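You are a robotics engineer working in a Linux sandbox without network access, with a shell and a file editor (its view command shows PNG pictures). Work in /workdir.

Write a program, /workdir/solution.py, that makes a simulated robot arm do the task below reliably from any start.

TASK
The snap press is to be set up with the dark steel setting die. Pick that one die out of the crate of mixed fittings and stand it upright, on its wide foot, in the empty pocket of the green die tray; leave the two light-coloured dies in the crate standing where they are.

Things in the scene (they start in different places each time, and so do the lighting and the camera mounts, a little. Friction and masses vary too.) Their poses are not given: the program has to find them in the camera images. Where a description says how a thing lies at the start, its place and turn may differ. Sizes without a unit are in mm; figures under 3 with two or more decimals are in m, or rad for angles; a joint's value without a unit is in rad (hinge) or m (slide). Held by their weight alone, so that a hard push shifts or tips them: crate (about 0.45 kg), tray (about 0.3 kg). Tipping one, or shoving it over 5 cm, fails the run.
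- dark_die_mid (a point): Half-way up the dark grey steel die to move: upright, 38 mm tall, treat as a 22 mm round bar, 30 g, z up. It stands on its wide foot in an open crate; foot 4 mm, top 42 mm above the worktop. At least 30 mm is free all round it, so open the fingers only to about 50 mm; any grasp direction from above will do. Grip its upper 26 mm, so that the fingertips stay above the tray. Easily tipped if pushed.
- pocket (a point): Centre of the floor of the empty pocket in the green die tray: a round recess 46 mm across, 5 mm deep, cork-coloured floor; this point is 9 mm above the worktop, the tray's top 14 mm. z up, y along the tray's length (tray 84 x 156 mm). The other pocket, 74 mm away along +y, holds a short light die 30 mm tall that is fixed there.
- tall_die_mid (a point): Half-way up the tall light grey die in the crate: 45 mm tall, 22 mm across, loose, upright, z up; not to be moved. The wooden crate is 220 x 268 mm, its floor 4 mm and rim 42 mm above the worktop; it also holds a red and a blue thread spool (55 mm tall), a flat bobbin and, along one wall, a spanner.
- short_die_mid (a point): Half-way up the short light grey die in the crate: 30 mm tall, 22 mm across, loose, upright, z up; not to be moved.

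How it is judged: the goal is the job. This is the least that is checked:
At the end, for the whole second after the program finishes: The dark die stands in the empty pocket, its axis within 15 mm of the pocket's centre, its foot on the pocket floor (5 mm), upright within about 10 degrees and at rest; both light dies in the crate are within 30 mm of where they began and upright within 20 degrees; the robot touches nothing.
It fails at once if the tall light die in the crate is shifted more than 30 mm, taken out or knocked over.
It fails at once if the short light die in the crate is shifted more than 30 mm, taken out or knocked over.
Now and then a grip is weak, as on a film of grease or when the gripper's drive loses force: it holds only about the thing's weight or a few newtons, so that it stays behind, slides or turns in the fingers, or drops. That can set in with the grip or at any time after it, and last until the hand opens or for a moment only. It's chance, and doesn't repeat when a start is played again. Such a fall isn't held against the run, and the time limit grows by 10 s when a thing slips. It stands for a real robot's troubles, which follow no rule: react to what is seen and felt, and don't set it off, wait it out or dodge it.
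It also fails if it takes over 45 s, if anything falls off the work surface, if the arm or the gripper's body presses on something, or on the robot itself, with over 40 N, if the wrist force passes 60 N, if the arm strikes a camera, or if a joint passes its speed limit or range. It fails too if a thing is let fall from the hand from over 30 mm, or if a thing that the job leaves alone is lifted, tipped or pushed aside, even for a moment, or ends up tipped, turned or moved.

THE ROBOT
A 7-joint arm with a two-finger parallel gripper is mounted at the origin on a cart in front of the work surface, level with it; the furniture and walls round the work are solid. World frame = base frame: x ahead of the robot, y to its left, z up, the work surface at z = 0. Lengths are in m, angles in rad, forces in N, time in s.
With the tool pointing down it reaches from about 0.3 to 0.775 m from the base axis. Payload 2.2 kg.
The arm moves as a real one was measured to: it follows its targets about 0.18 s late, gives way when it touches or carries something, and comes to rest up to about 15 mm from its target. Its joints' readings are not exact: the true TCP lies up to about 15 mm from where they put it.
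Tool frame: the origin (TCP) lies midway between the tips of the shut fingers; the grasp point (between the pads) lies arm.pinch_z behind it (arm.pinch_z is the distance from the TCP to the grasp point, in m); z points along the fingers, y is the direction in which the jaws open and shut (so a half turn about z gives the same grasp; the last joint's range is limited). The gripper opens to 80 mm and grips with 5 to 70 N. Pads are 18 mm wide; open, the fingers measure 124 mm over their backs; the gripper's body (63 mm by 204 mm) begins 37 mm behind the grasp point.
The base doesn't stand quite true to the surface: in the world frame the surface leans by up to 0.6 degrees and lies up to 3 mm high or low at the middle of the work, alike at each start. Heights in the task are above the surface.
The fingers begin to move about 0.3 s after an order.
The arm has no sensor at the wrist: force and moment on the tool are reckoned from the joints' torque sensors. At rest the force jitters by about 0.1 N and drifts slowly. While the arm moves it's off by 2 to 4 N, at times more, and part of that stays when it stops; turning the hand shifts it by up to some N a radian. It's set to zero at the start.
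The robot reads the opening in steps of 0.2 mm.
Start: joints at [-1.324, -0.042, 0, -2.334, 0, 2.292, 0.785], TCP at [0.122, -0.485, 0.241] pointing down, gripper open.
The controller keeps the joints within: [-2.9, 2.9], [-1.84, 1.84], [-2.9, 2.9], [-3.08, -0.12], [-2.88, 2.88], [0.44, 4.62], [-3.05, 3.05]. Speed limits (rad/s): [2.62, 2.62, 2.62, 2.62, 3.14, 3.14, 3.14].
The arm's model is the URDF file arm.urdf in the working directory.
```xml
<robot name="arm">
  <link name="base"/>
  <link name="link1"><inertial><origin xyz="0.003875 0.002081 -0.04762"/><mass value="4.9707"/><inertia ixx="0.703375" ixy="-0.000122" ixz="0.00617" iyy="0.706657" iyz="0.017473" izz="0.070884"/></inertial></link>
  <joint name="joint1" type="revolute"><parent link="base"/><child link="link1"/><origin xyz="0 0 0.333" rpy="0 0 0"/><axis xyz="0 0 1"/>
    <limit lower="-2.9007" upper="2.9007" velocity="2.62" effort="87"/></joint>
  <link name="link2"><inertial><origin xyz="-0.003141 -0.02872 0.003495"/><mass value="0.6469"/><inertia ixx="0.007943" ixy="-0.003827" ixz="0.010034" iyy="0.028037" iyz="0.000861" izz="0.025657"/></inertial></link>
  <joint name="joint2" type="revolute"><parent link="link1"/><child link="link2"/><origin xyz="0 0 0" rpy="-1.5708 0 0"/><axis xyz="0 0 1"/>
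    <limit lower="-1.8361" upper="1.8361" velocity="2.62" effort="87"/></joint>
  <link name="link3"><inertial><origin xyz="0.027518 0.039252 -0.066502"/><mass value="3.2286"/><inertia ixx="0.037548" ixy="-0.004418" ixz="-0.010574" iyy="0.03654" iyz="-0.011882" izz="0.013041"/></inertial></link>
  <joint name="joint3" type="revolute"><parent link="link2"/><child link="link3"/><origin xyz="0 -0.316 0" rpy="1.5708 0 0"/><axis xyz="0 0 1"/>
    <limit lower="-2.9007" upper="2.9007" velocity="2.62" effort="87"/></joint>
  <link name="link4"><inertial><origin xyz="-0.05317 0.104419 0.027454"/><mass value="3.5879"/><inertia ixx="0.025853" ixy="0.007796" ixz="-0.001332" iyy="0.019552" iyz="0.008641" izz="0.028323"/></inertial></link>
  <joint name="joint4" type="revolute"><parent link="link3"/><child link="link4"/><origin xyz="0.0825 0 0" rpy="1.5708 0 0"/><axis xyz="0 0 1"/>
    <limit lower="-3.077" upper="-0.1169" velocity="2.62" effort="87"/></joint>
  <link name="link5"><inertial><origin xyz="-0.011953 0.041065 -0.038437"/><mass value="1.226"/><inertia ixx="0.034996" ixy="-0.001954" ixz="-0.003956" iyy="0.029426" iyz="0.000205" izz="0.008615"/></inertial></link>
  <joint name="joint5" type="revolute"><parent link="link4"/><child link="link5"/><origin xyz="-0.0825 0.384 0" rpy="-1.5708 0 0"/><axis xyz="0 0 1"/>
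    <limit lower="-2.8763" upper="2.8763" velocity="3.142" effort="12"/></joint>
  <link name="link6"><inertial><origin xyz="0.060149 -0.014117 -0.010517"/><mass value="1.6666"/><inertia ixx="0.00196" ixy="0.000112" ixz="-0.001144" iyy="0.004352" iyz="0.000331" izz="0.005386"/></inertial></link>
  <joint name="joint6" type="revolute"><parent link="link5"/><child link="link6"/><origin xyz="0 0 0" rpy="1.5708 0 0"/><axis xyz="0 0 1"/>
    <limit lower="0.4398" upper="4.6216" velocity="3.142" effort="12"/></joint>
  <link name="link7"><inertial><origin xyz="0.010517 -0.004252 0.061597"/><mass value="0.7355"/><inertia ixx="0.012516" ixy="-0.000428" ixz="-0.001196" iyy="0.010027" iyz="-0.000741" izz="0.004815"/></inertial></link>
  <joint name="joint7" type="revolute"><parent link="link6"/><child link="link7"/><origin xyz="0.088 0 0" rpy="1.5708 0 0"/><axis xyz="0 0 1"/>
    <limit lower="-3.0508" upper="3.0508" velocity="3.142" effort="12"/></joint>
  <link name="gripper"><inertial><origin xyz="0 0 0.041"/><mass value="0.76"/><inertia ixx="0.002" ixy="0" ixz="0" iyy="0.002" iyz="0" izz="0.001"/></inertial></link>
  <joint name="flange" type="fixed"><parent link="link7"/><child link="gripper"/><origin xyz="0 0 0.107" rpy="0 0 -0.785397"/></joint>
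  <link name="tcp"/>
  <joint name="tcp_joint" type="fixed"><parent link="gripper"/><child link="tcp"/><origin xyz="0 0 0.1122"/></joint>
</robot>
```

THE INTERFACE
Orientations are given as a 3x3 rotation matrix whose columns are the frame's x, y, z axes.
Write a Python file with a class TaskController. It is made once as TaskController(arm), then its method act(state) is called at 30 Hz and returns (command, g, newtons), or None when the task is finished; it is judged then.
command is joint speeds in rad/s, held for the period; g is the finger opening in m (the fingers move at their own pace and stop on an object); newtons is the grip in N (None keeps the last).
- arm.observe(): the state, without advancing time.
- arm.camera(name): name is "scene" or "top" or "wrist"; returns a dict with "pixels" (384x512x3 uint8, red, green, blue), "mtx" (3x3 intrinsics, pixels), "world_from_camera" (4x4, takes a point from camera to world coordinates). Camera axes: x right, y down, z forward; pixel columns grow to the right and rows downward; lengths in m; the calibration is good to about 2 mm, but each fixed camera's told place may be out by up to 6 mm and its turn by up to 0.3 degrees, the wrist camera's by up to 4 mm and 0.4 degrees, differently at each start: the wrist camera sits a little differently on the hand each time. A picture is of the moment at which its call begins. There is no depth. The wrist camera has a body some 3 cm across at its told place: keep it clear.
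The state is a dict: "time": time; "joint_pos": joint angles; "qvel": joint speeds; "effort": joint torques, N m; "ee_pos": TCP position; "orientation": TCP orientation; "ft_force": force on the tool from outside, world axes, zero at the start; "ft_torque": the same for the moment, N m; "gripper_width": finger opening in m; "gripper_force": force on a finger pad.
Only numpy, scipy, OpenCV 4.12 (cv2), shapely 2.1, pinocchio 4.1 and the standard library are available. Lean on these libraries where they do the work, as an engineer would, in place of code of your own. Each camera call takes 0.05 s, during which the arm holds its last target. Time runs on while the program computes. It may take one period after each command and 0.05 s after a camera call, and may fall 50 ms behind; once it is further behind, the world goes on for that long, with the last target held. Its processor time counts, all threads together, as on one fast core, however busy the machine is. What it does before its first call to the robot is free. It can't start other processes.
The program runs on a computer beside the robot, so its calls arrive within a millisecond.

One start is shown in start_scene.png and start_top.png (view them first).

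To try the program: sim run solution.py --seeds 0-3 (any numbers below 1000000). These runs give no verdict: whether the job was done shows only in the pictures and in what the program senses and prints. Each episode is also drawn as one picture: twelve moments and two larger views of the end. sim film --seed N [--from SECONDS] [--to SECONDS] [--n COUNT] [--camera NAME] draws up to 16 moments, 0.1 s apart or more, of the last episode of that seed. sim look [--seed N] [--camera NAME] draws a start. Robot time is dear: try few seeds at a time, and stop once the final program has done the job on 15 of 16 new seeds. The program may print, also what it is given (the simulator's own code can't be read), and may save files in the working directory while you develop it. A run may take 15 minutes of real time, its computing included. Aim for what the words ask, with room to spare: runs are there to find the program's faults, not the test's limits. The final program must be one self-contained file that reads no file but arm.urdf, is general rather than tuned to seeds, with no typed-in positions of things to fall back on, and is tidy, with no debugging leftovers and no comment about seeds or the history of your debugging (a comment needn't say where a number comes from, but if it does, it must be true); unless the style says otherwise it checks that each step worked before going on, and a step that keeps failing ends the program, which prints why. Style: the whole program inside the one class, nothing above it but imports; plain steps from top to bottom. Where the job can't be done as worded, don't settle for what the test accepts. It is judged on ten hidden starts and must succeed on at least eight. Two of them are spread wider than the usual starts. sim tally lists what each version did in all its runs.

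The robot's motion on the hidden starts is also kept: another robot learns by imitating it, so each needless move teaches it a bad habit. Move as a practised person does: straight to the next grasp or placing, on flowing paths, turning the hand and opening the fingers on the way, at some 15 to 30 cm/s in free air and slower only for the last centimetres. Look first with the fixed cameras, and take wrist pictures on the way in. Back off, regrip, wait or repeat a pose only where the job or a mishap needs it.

View /workdir/start_scene.png

View /workdir/start_top.png

```bash
cd /workdir; ls -la; sim --help; python -V; nproc
```

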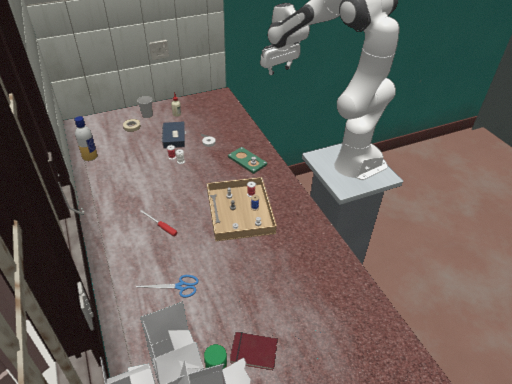

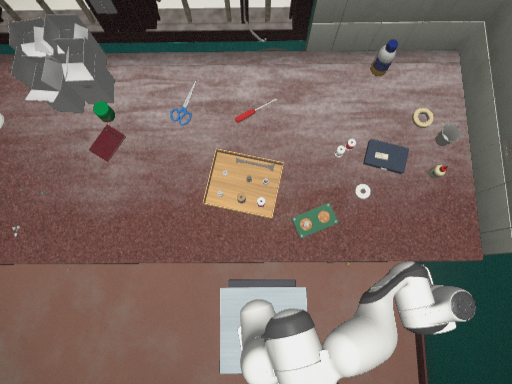

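```text
total 640
drwxr-xr-x  3 agent agent   4096 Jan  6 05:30 .
drwxr-xr-x 23 root  root    4096 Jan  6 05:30 ..
-rw-r--r--  1 agent agent   3568 Jan  1  1970 arm.urdf
drwxr-xr-x  2 agent agent   4096 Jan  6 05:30 pics
-rw-r--r--  1 agent agent 312228 Jan  1  1970 start_scene.png
-rw-r--r--  1 agent agent 319989 Jan  1  1970 start_top.png
usage: sim [-h] {run,look,film,tally} ...

positional arguments:
  {run,look,film,tally}

options:
  -h, --help            show this help message and exit
Python 3.13.15
4
```

```bash
cd /workdir; sim run --help; sim look --help; sim film --help; ls pics; sim tally; python -c "
import cv2
a=cv2.imread('start_top.png');b=cv2.imread('start_scene.png');print(a.shape)
cv2.imwrite('/tmp/z.png',np:=__import__('numpy').hstack([cv2.resize(a[130:260,190:350],None,fx=5,fy=5,interpolation=cv2.INTER_CUBIC),cv2.resize(b[125:255,170:330],None,fx=5,fy=5,interpolation=cv2.INTER_CUBIC)]))"
```

View /tmp/z.png

```text
usage: sim run [-h] [--seeds SEEDS] [--film] program

positional arguments:
  program

options:
  -h, --help     show this help message and exit
  --seeds SEEDS
  --film
usage: sim look [-h] [--seed SEED] [--camera CAMERA]

options:
  -h, --help       show this help message and exit
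  --seed SEED
  --camera CAMERA
usage: sim film [-h] [--seed SEED] [--from START] [--to STOP] [--n N]
                [--camera CAMERA]

options:
  -h, --help       show this help message and exit
  --seed SEED
  --from START
  --to STOP
  --n N
  --camera CAMERA
no runs yet
(384, 512, 3)
```

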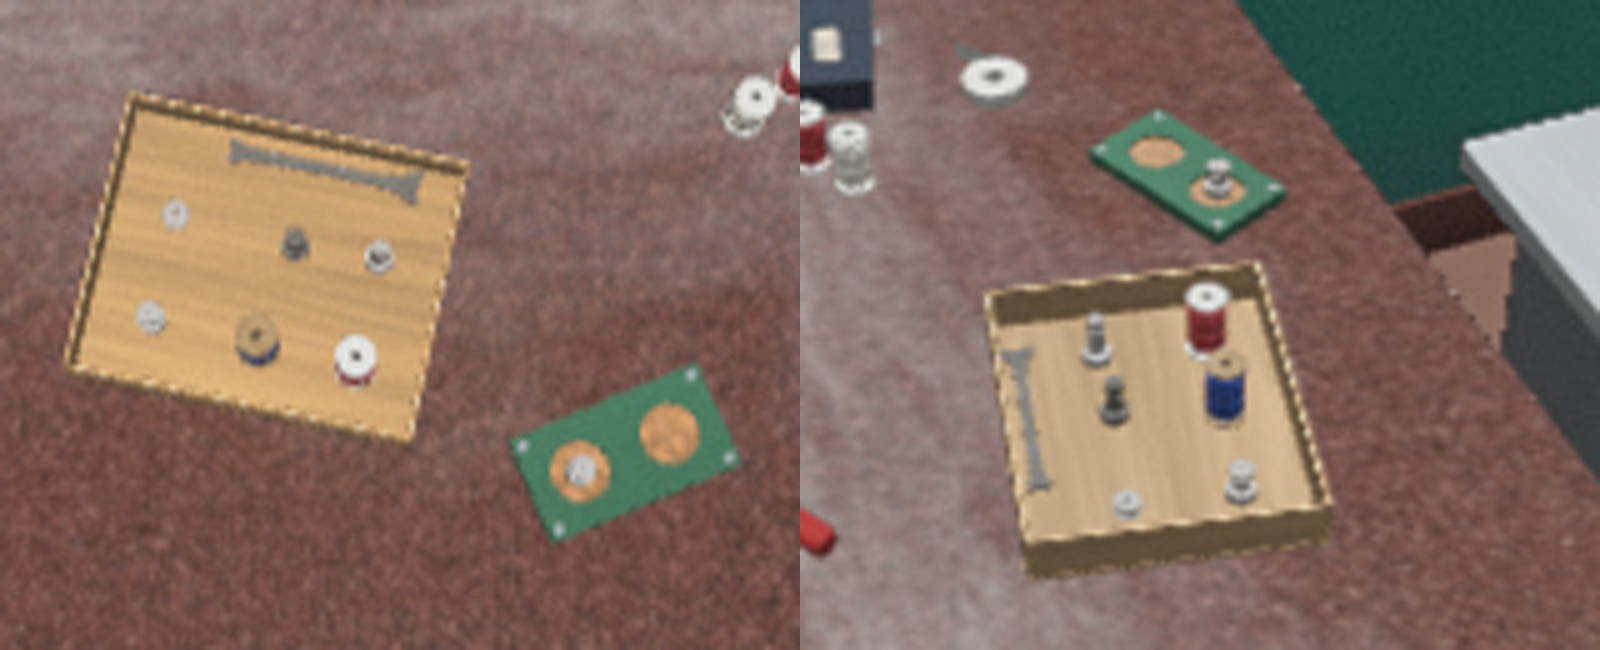

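```bash
cd /workdir; for s in 1 2; do sim look --seed $s; done; sim look --seed 1 --camera wrist; sim look --seed 1 --camera top; ls -la pics; python -c "
import cv2,glob
for f in glob.glob('pics/*'): print(f,cv2.imread(f).shape)"
```

```text
picture: /workdir/pics/look_1.png
picture: /workdir/pics/look_2.png
picture: /workdir/pics/look_3.png
picture: /workdir/pics/look_4.png
total 1232
drwxr-xr-x 2 agent agent   4096 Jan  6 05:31 .
drwxr-xr-x 3 agent agent   4096 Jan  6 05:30 ..
-rw-r--r-- 1 agent agent 308643 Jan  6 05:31 look_1.png
-rw-r--r-- 1 agent agent 307216 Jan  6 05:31 look_2.png
-rw-r--r-- 1 agent agent 303088 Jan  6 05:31 look_3.png
-rw-r--r-- 1 agent agent 324373 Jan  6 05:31 look_4.png
pics/look_4.png (384, 512, 3)
pics/look_3.png (384, 512, 3)
pics/look_1.png (384, 512, 3)
pics/look_2.png (384, 512, 3)
```

```bash
cd /workdir; mkdir -p d; cp pics/look_3.png d/w1.png; for s in $(seq 0 23); do for c in top scene; do f=$(sim look --seed $s --camera $c | awk '{print $2}'); mv $f d/${c}_$s.png; done; done; python -c "
import cv2,numpy as np
for c in ['top','scene']:
  ims=[cv2.imread(f'd/{c}_{s}.png') for s in range(12)]
  cv2.imwrite(f'/tmp/{c}.png',np.vstack([np.hstack(ims[i:i+4]) for i in (0,4,8)]))
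"
```

View /tmp/top.png

View /tmp/scene.png

View /workdir/d/w1.png

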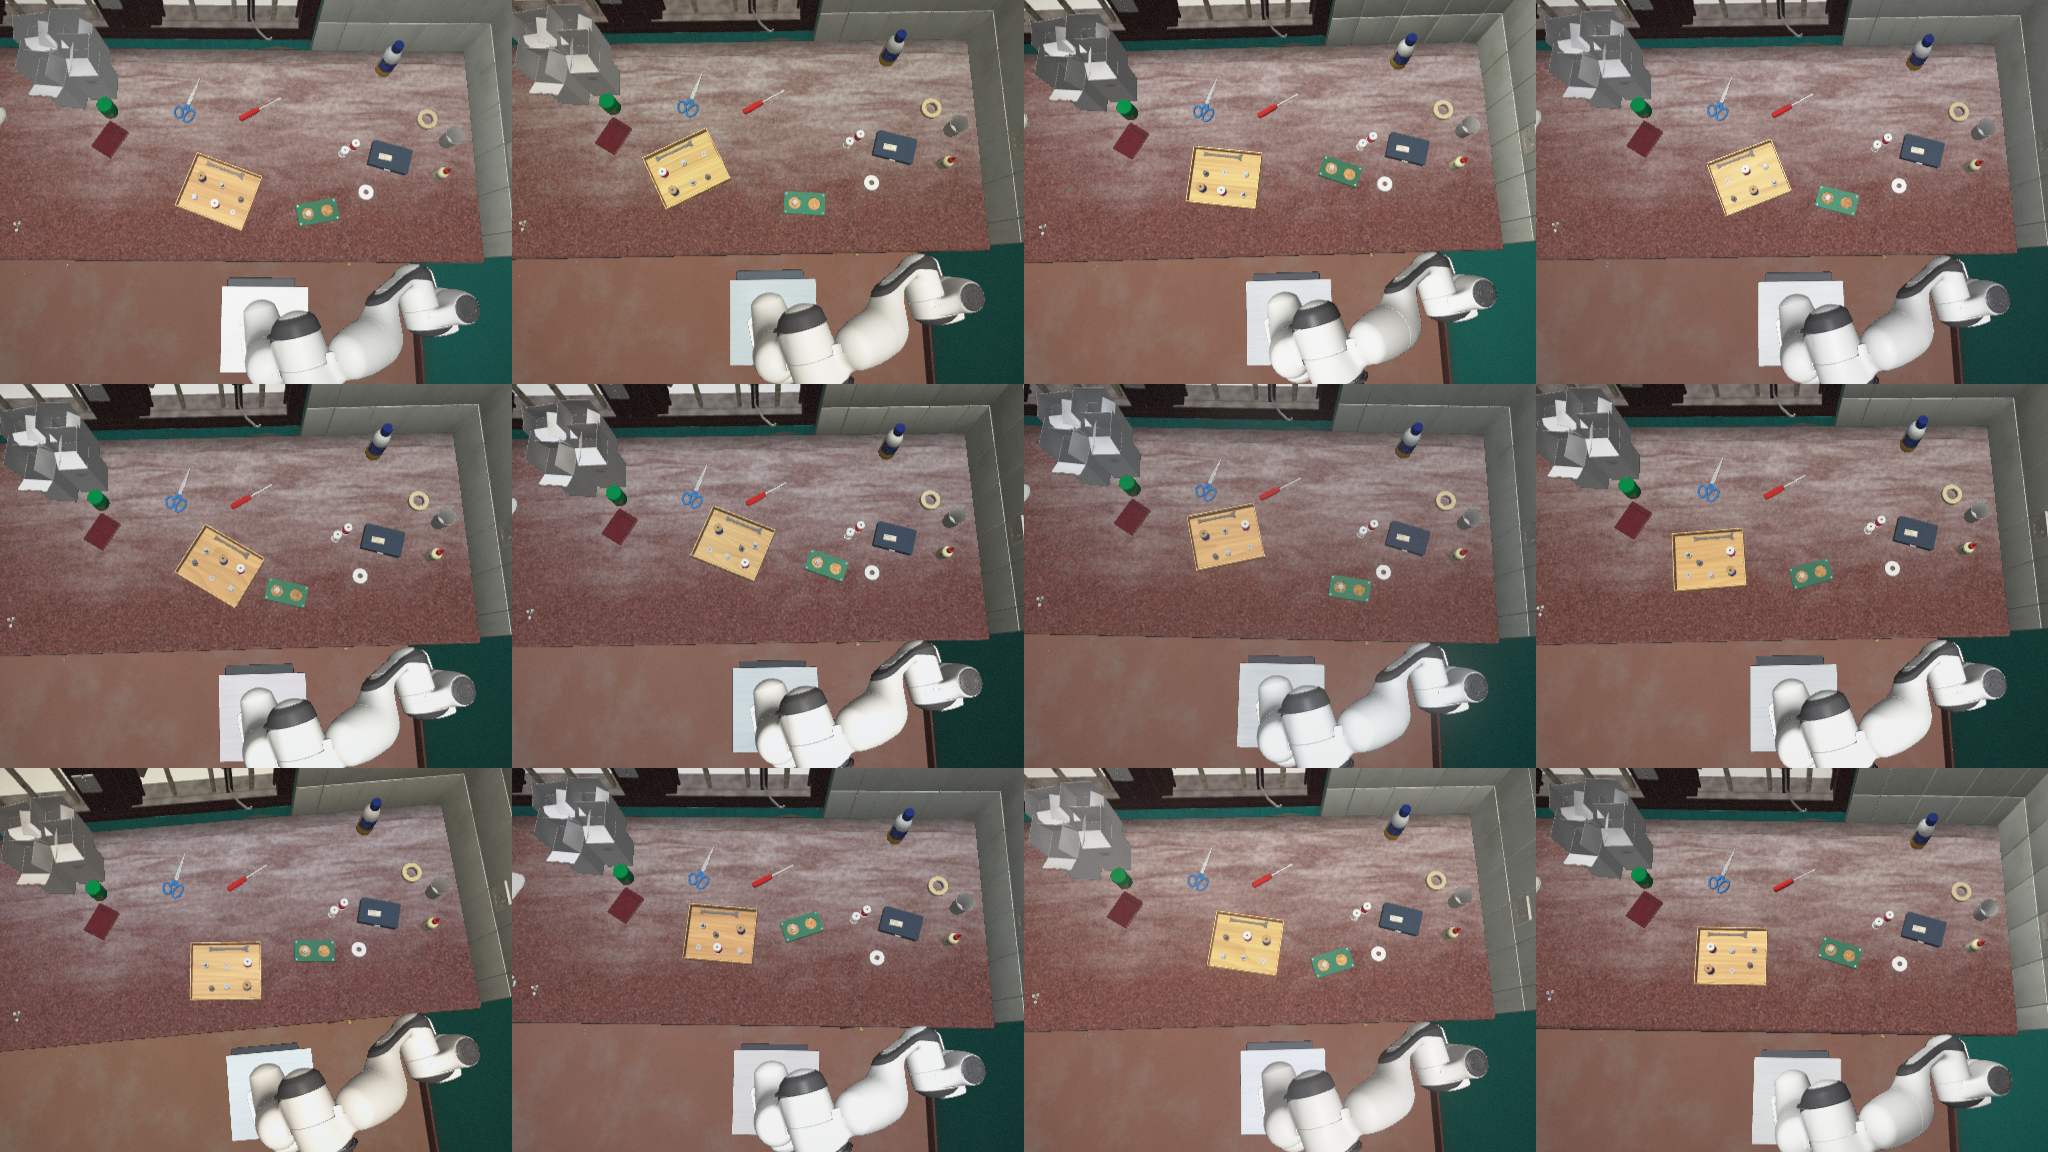

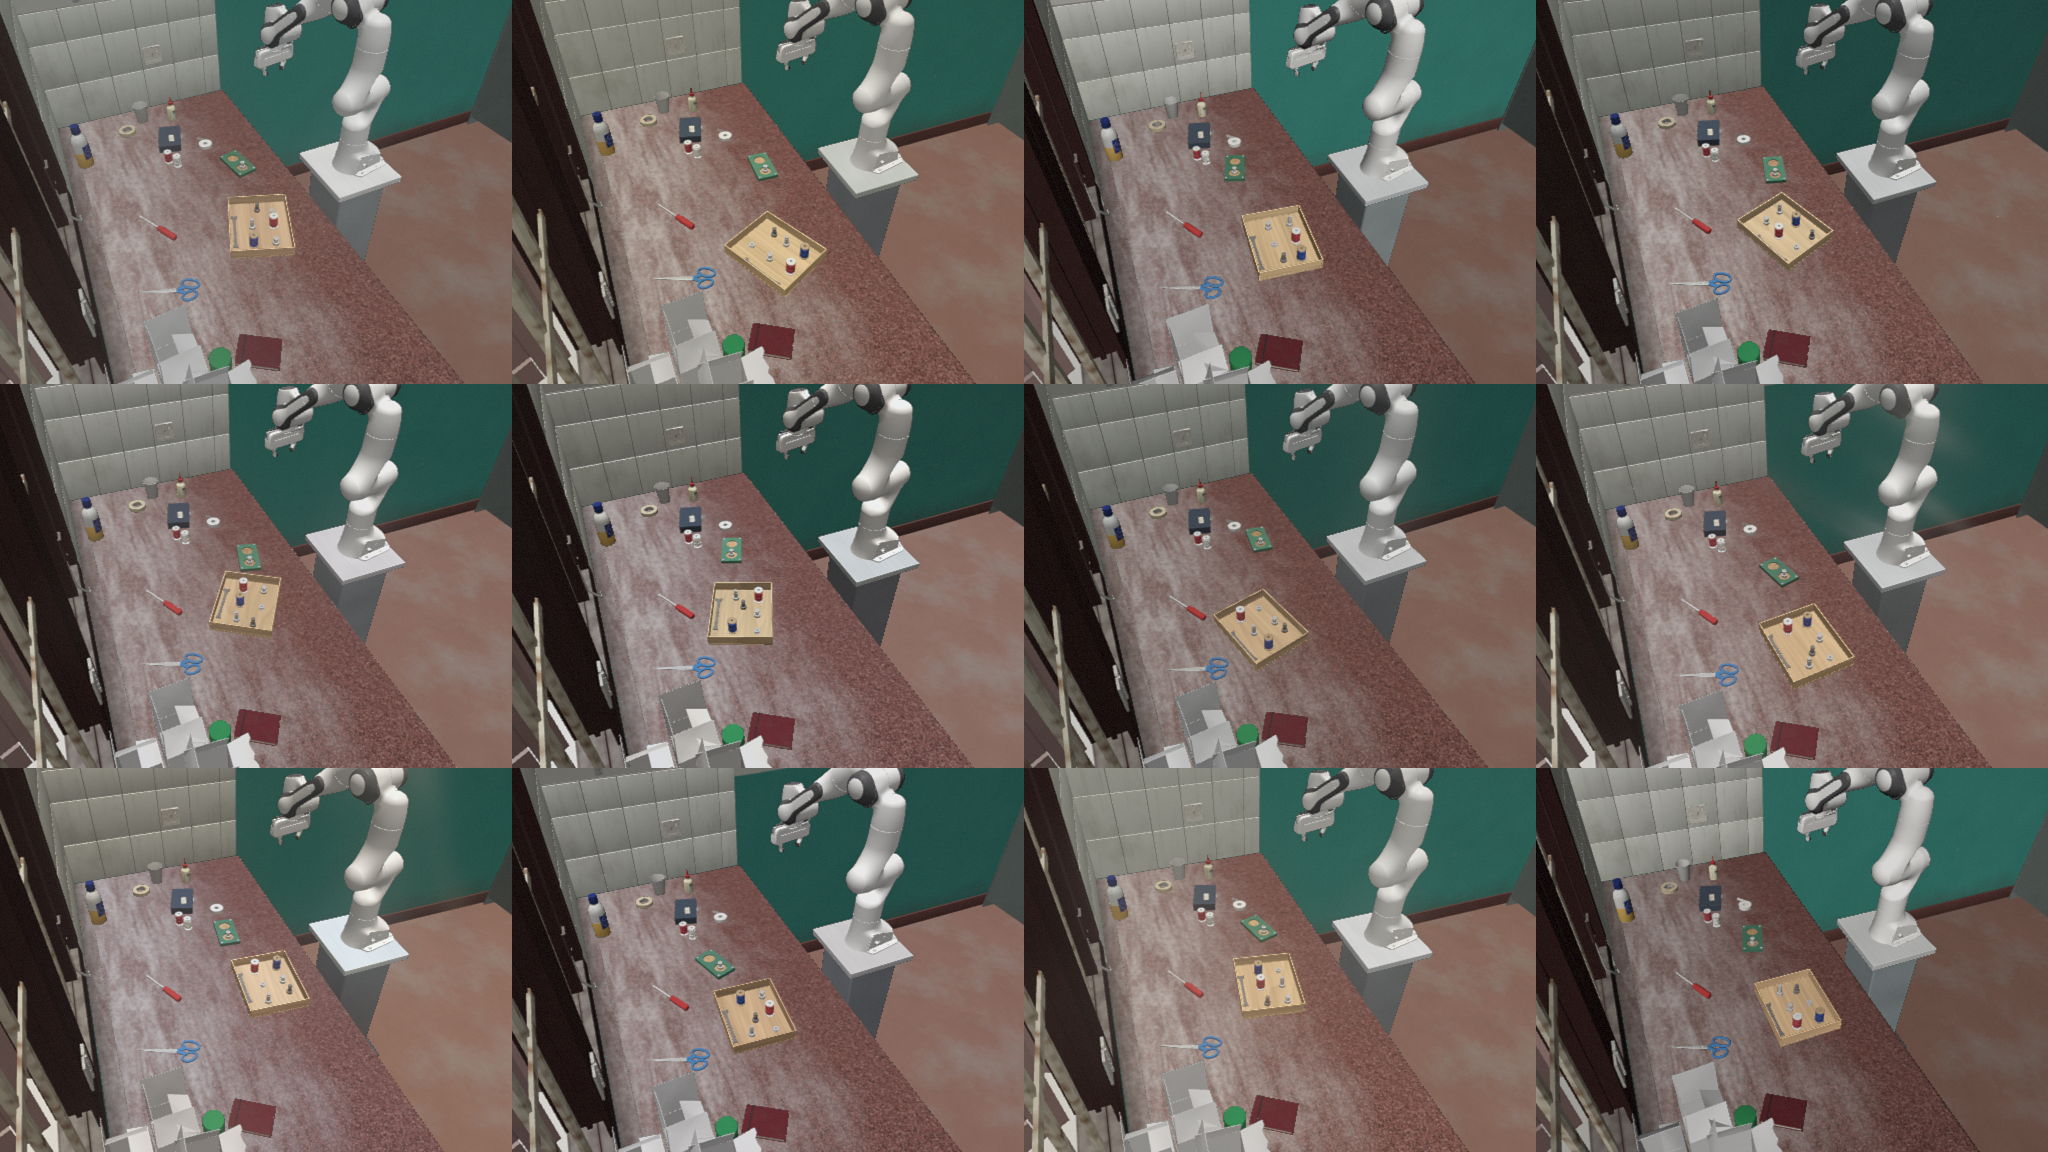

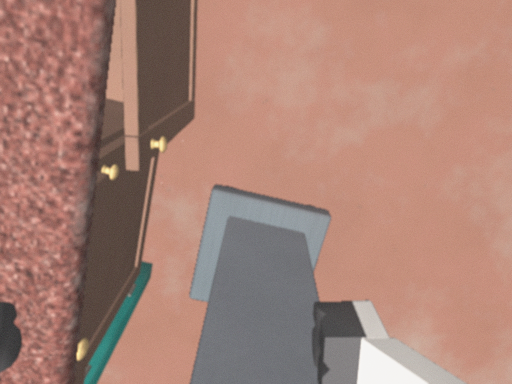

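```bash
cd /workdir; cat > grab.py <<'E'
import numpy as np, pickle, glob
class TaskController:
    def __init__(s, arm): s.arm=arm
    def act(s, st):
        d={n:s.arm.camera(n) for n in ('top','scene','wrist')}; d['st']=st
        k=len(glob.glob('/workdir/d/g_*.pkl'))
        pickle.dump(d,open(f'/workdir/d/g_{k}.pkl','wb'))
        np.set_printoptions(precision=4,suppress=True)
        if k<2:
            print(s.arm.pinch_z, st, [a for a in dir(s.arm) if a[0]!='_'])
            for n in ('top','scene','wrist'): print(n,d[n]['mtx'],d[n]['world_from_camera'])
        T=np.eye(4);T[:3,:3]=st['orientation'];T[:3,3]=st['ee_pos']
        print(np.linalg.inv(T)@d['wrist']['world_from_camera'])
        return None
E
for s in 0 1 2 3; do sim run grab.py --seeds $s; done; sim tally; ls d/*.pkl
```

```text
seed 0: ran (1.45 s)
  peaks (forces smoothed over 0.04 s; joint_speed as a share of its limit): {'wrist_N': 0.05, 'joint_speed': 0.0}
  printed:
    0.0088 {'time': 0.0, 'joint_pos': array([-1.3241, -0.0428,  0.0001, -2.3375,  0.    ,  2.2924,  0.7854]), 'qvel': array([-0.0024, -0.0013, -0.0019, -0.    ,  0.0009,  0.0037,  0.0007]), 'effort': array([  0.0986, -26.8241,   0.074 ,  21.033 ,   0.4632,   2.3523,
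             0.0205]), 'ee_pos': array([ 0.1218, -0.4837,  0.2404]), 'orientation': array([[ 0.2443, -0.9697, -0.0005],
           [-0.9697, -0.2443,  0.0021],
           [-0.0022,  0.    , -1.    ]]), 'ft_force': array([0., 0., 0.]), 'ft_torque': array([-0.0015, -0.001 , -0.0022]), 'gripper_force': 0.0, 'gripper_width': 0.080541} ['PlanningError', 'camera', 'observe', 'pinch_z']
    top [[422.7282   0.     253.5611]
     [  0.     422.7282 187.7792]
     [  0.       0.       1.    ]] [[ 0.0026 -0.9827  0.1852  0.2211]
     [-1.     -0.0027 -0.0003  0.0434]
     [ 0.0008 -0.1852 -0.9827  1.605 ]
     [ 0.      0.      0.      1.    ]]
    scene [[441.7771   0.     244.6211]
     [  0.     441.7771 189.5027]
     [  0.       0.       1.    ]] [[-0.9121  0.2819 -0.2975  0.9789]
     [ 0.4097  0.6098 -0.6784  1.1616]
     [-0.0099 -0.7407 -0.6718  1.1848]
     [ 0.      0.      0.      1.    ]]
    wrist [[395.0333   0.     255.7831]
     [  0.     395.0333 190.0335]
     [  0.       0.       1.    ]] [[-0.9695 -0.2329 -0.0759  0.1145]
     [-0.2449  0.9218  0.3004 -0.5527]
     [-0.      0.3099 -0.9508  0.3322]
     [ 0.      0.      0.      1.    ]]
    [[ 0.0006 -0.9515 -0.3078  0.065 ]
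     [ 1.      0.0006  0.0002  0.024 ]
     [ 0.     -0.3078  0.9515 -0.092 ]
     [ 0.      0.      0.      1.    ]]
1 run
seed 1: ran (1.45 s)
  peaks (forces smoothed over 0.04 s; joint_speed as a share of its limit): {'wrist_N': 0.05, 'joint_speed': 0.0}
  printed:
    0.0088 {'time': 0.0, 'joint_pos': array([-1.3241, -0.0428,  0.0001, -2.3375,  0.    ,  2.2924,  0.7854]), 'qvel': array([-0.002 , -0.0005,  0.0025,  0.002 ,  0.0012,  0.002 ,  0.0013]), 'effort': array([  0.0996, -26.8165,   0.0777,  21.042 ,   0.47  ,   2.3552,
             0.0204]), 'ee_pos': array([ 0.1218, -0.4837,  0.2404]), 'orientation': array([[ 0.2443, -0.9697, -0.0005],
           [-0.9697, -0.2443,  0.0021],
           [-0.0022,  0.    , -1.    ]]), 'ft_force': array([0., 0., 0.]), 'ft_torque': array([ 0.0022, -0.0051,  0.0015]), 'gripper_force': 0.0, 'gripper_width': 0.080541} ['PlanningError', 'camera', 'observe', 'pinch_z']
    top [[422.7282   0.     253.5611]
     [  0.     422.7282 187.7792]
     [  0.       0.       1.    ]] [[-0.019  -0.9861  0.165   0.2208]
     [-0.9998  0.0187 -0.0037  0.0327]
     [ 0.0005 -0.165  -0.9863  1.6005]
     [ 0.      0.      0.      1.    ]]
    scene [[441.7771   0.     244.6211]
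     [  0.     441.7771 189.5027]
     [  0.       0.       1.    ]] [[-0.9262  0.2547 -0.2779  0.995 ]
     [ 0.377   0.6325 -0.6767  1.18  ]
     [ 0.0034 -0.7315 -0.6818  1.1874]
     [ 0.      0.      0.      1.    ]]
    wrist [[395.0333   0.     255.7831]
     [  0.     395.0333 190.0335]
     [  0.       0.       1.    ]] [[-0.9695 -0.2329 -0.0759  0.1145]
     [-0.2449  0.9218  0.3004 -0.5527]
     [-0.      0.3099 -0.9508  0.3322]
     [ 0.      0.      0.      1.    ]]
    [[ 0.0006 -0.9515 -0.3078  0.065 ]
     [ 1.      0.0006  0.0002  0.024 ]
     [ 0.     -0.3078  0.9515 -0.092 ]
     [ 0.      0.      0.      1.    ]]
1 run
seed 2: ran (1.45 s)
  peaks (forces smoothed over 0.04 s; joint_speed as a share of its limit): {'wrist_N': 0.05, 'joint_speed': 0.0}
  printed:
    [[ 0.0006 -0.9515 -0.3078  0.065 ]
     [ 1.      0.0006  0.0002  0.024 ]
     [ 0.     -0.3078  0.9515 -0.092 ]
     [ 0.      0.      0.      1.    ]]
1 run
seed 3: ran (1.45 s)
  peaks (forces smoothed over 0.04 s; joint_speed as a share of its limit): {'wrist_N': 0.05, 'joint_speed': 0.0}
  printed:
    [[ 0.0006 -0.9515 -0.3078  0.065 ]
     [ 1.      0.0006  0.0002  0.024 ]
     [ 0.     -0.3078  0.9515 -0.092 ]
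     [ 0.      0.      0.      1.    ]]
1 run
version 1, grab.py: 4 runs, on seeds 0-3; peak wrist force 0 N, highest fall 0 mm, largest shift of a thing to be left alone 0 mm
The program as it stands hasn't run.
d/g_0.pkl
d/g_1.pkl
d/g_2.pkl
d/g_3.pkl
```

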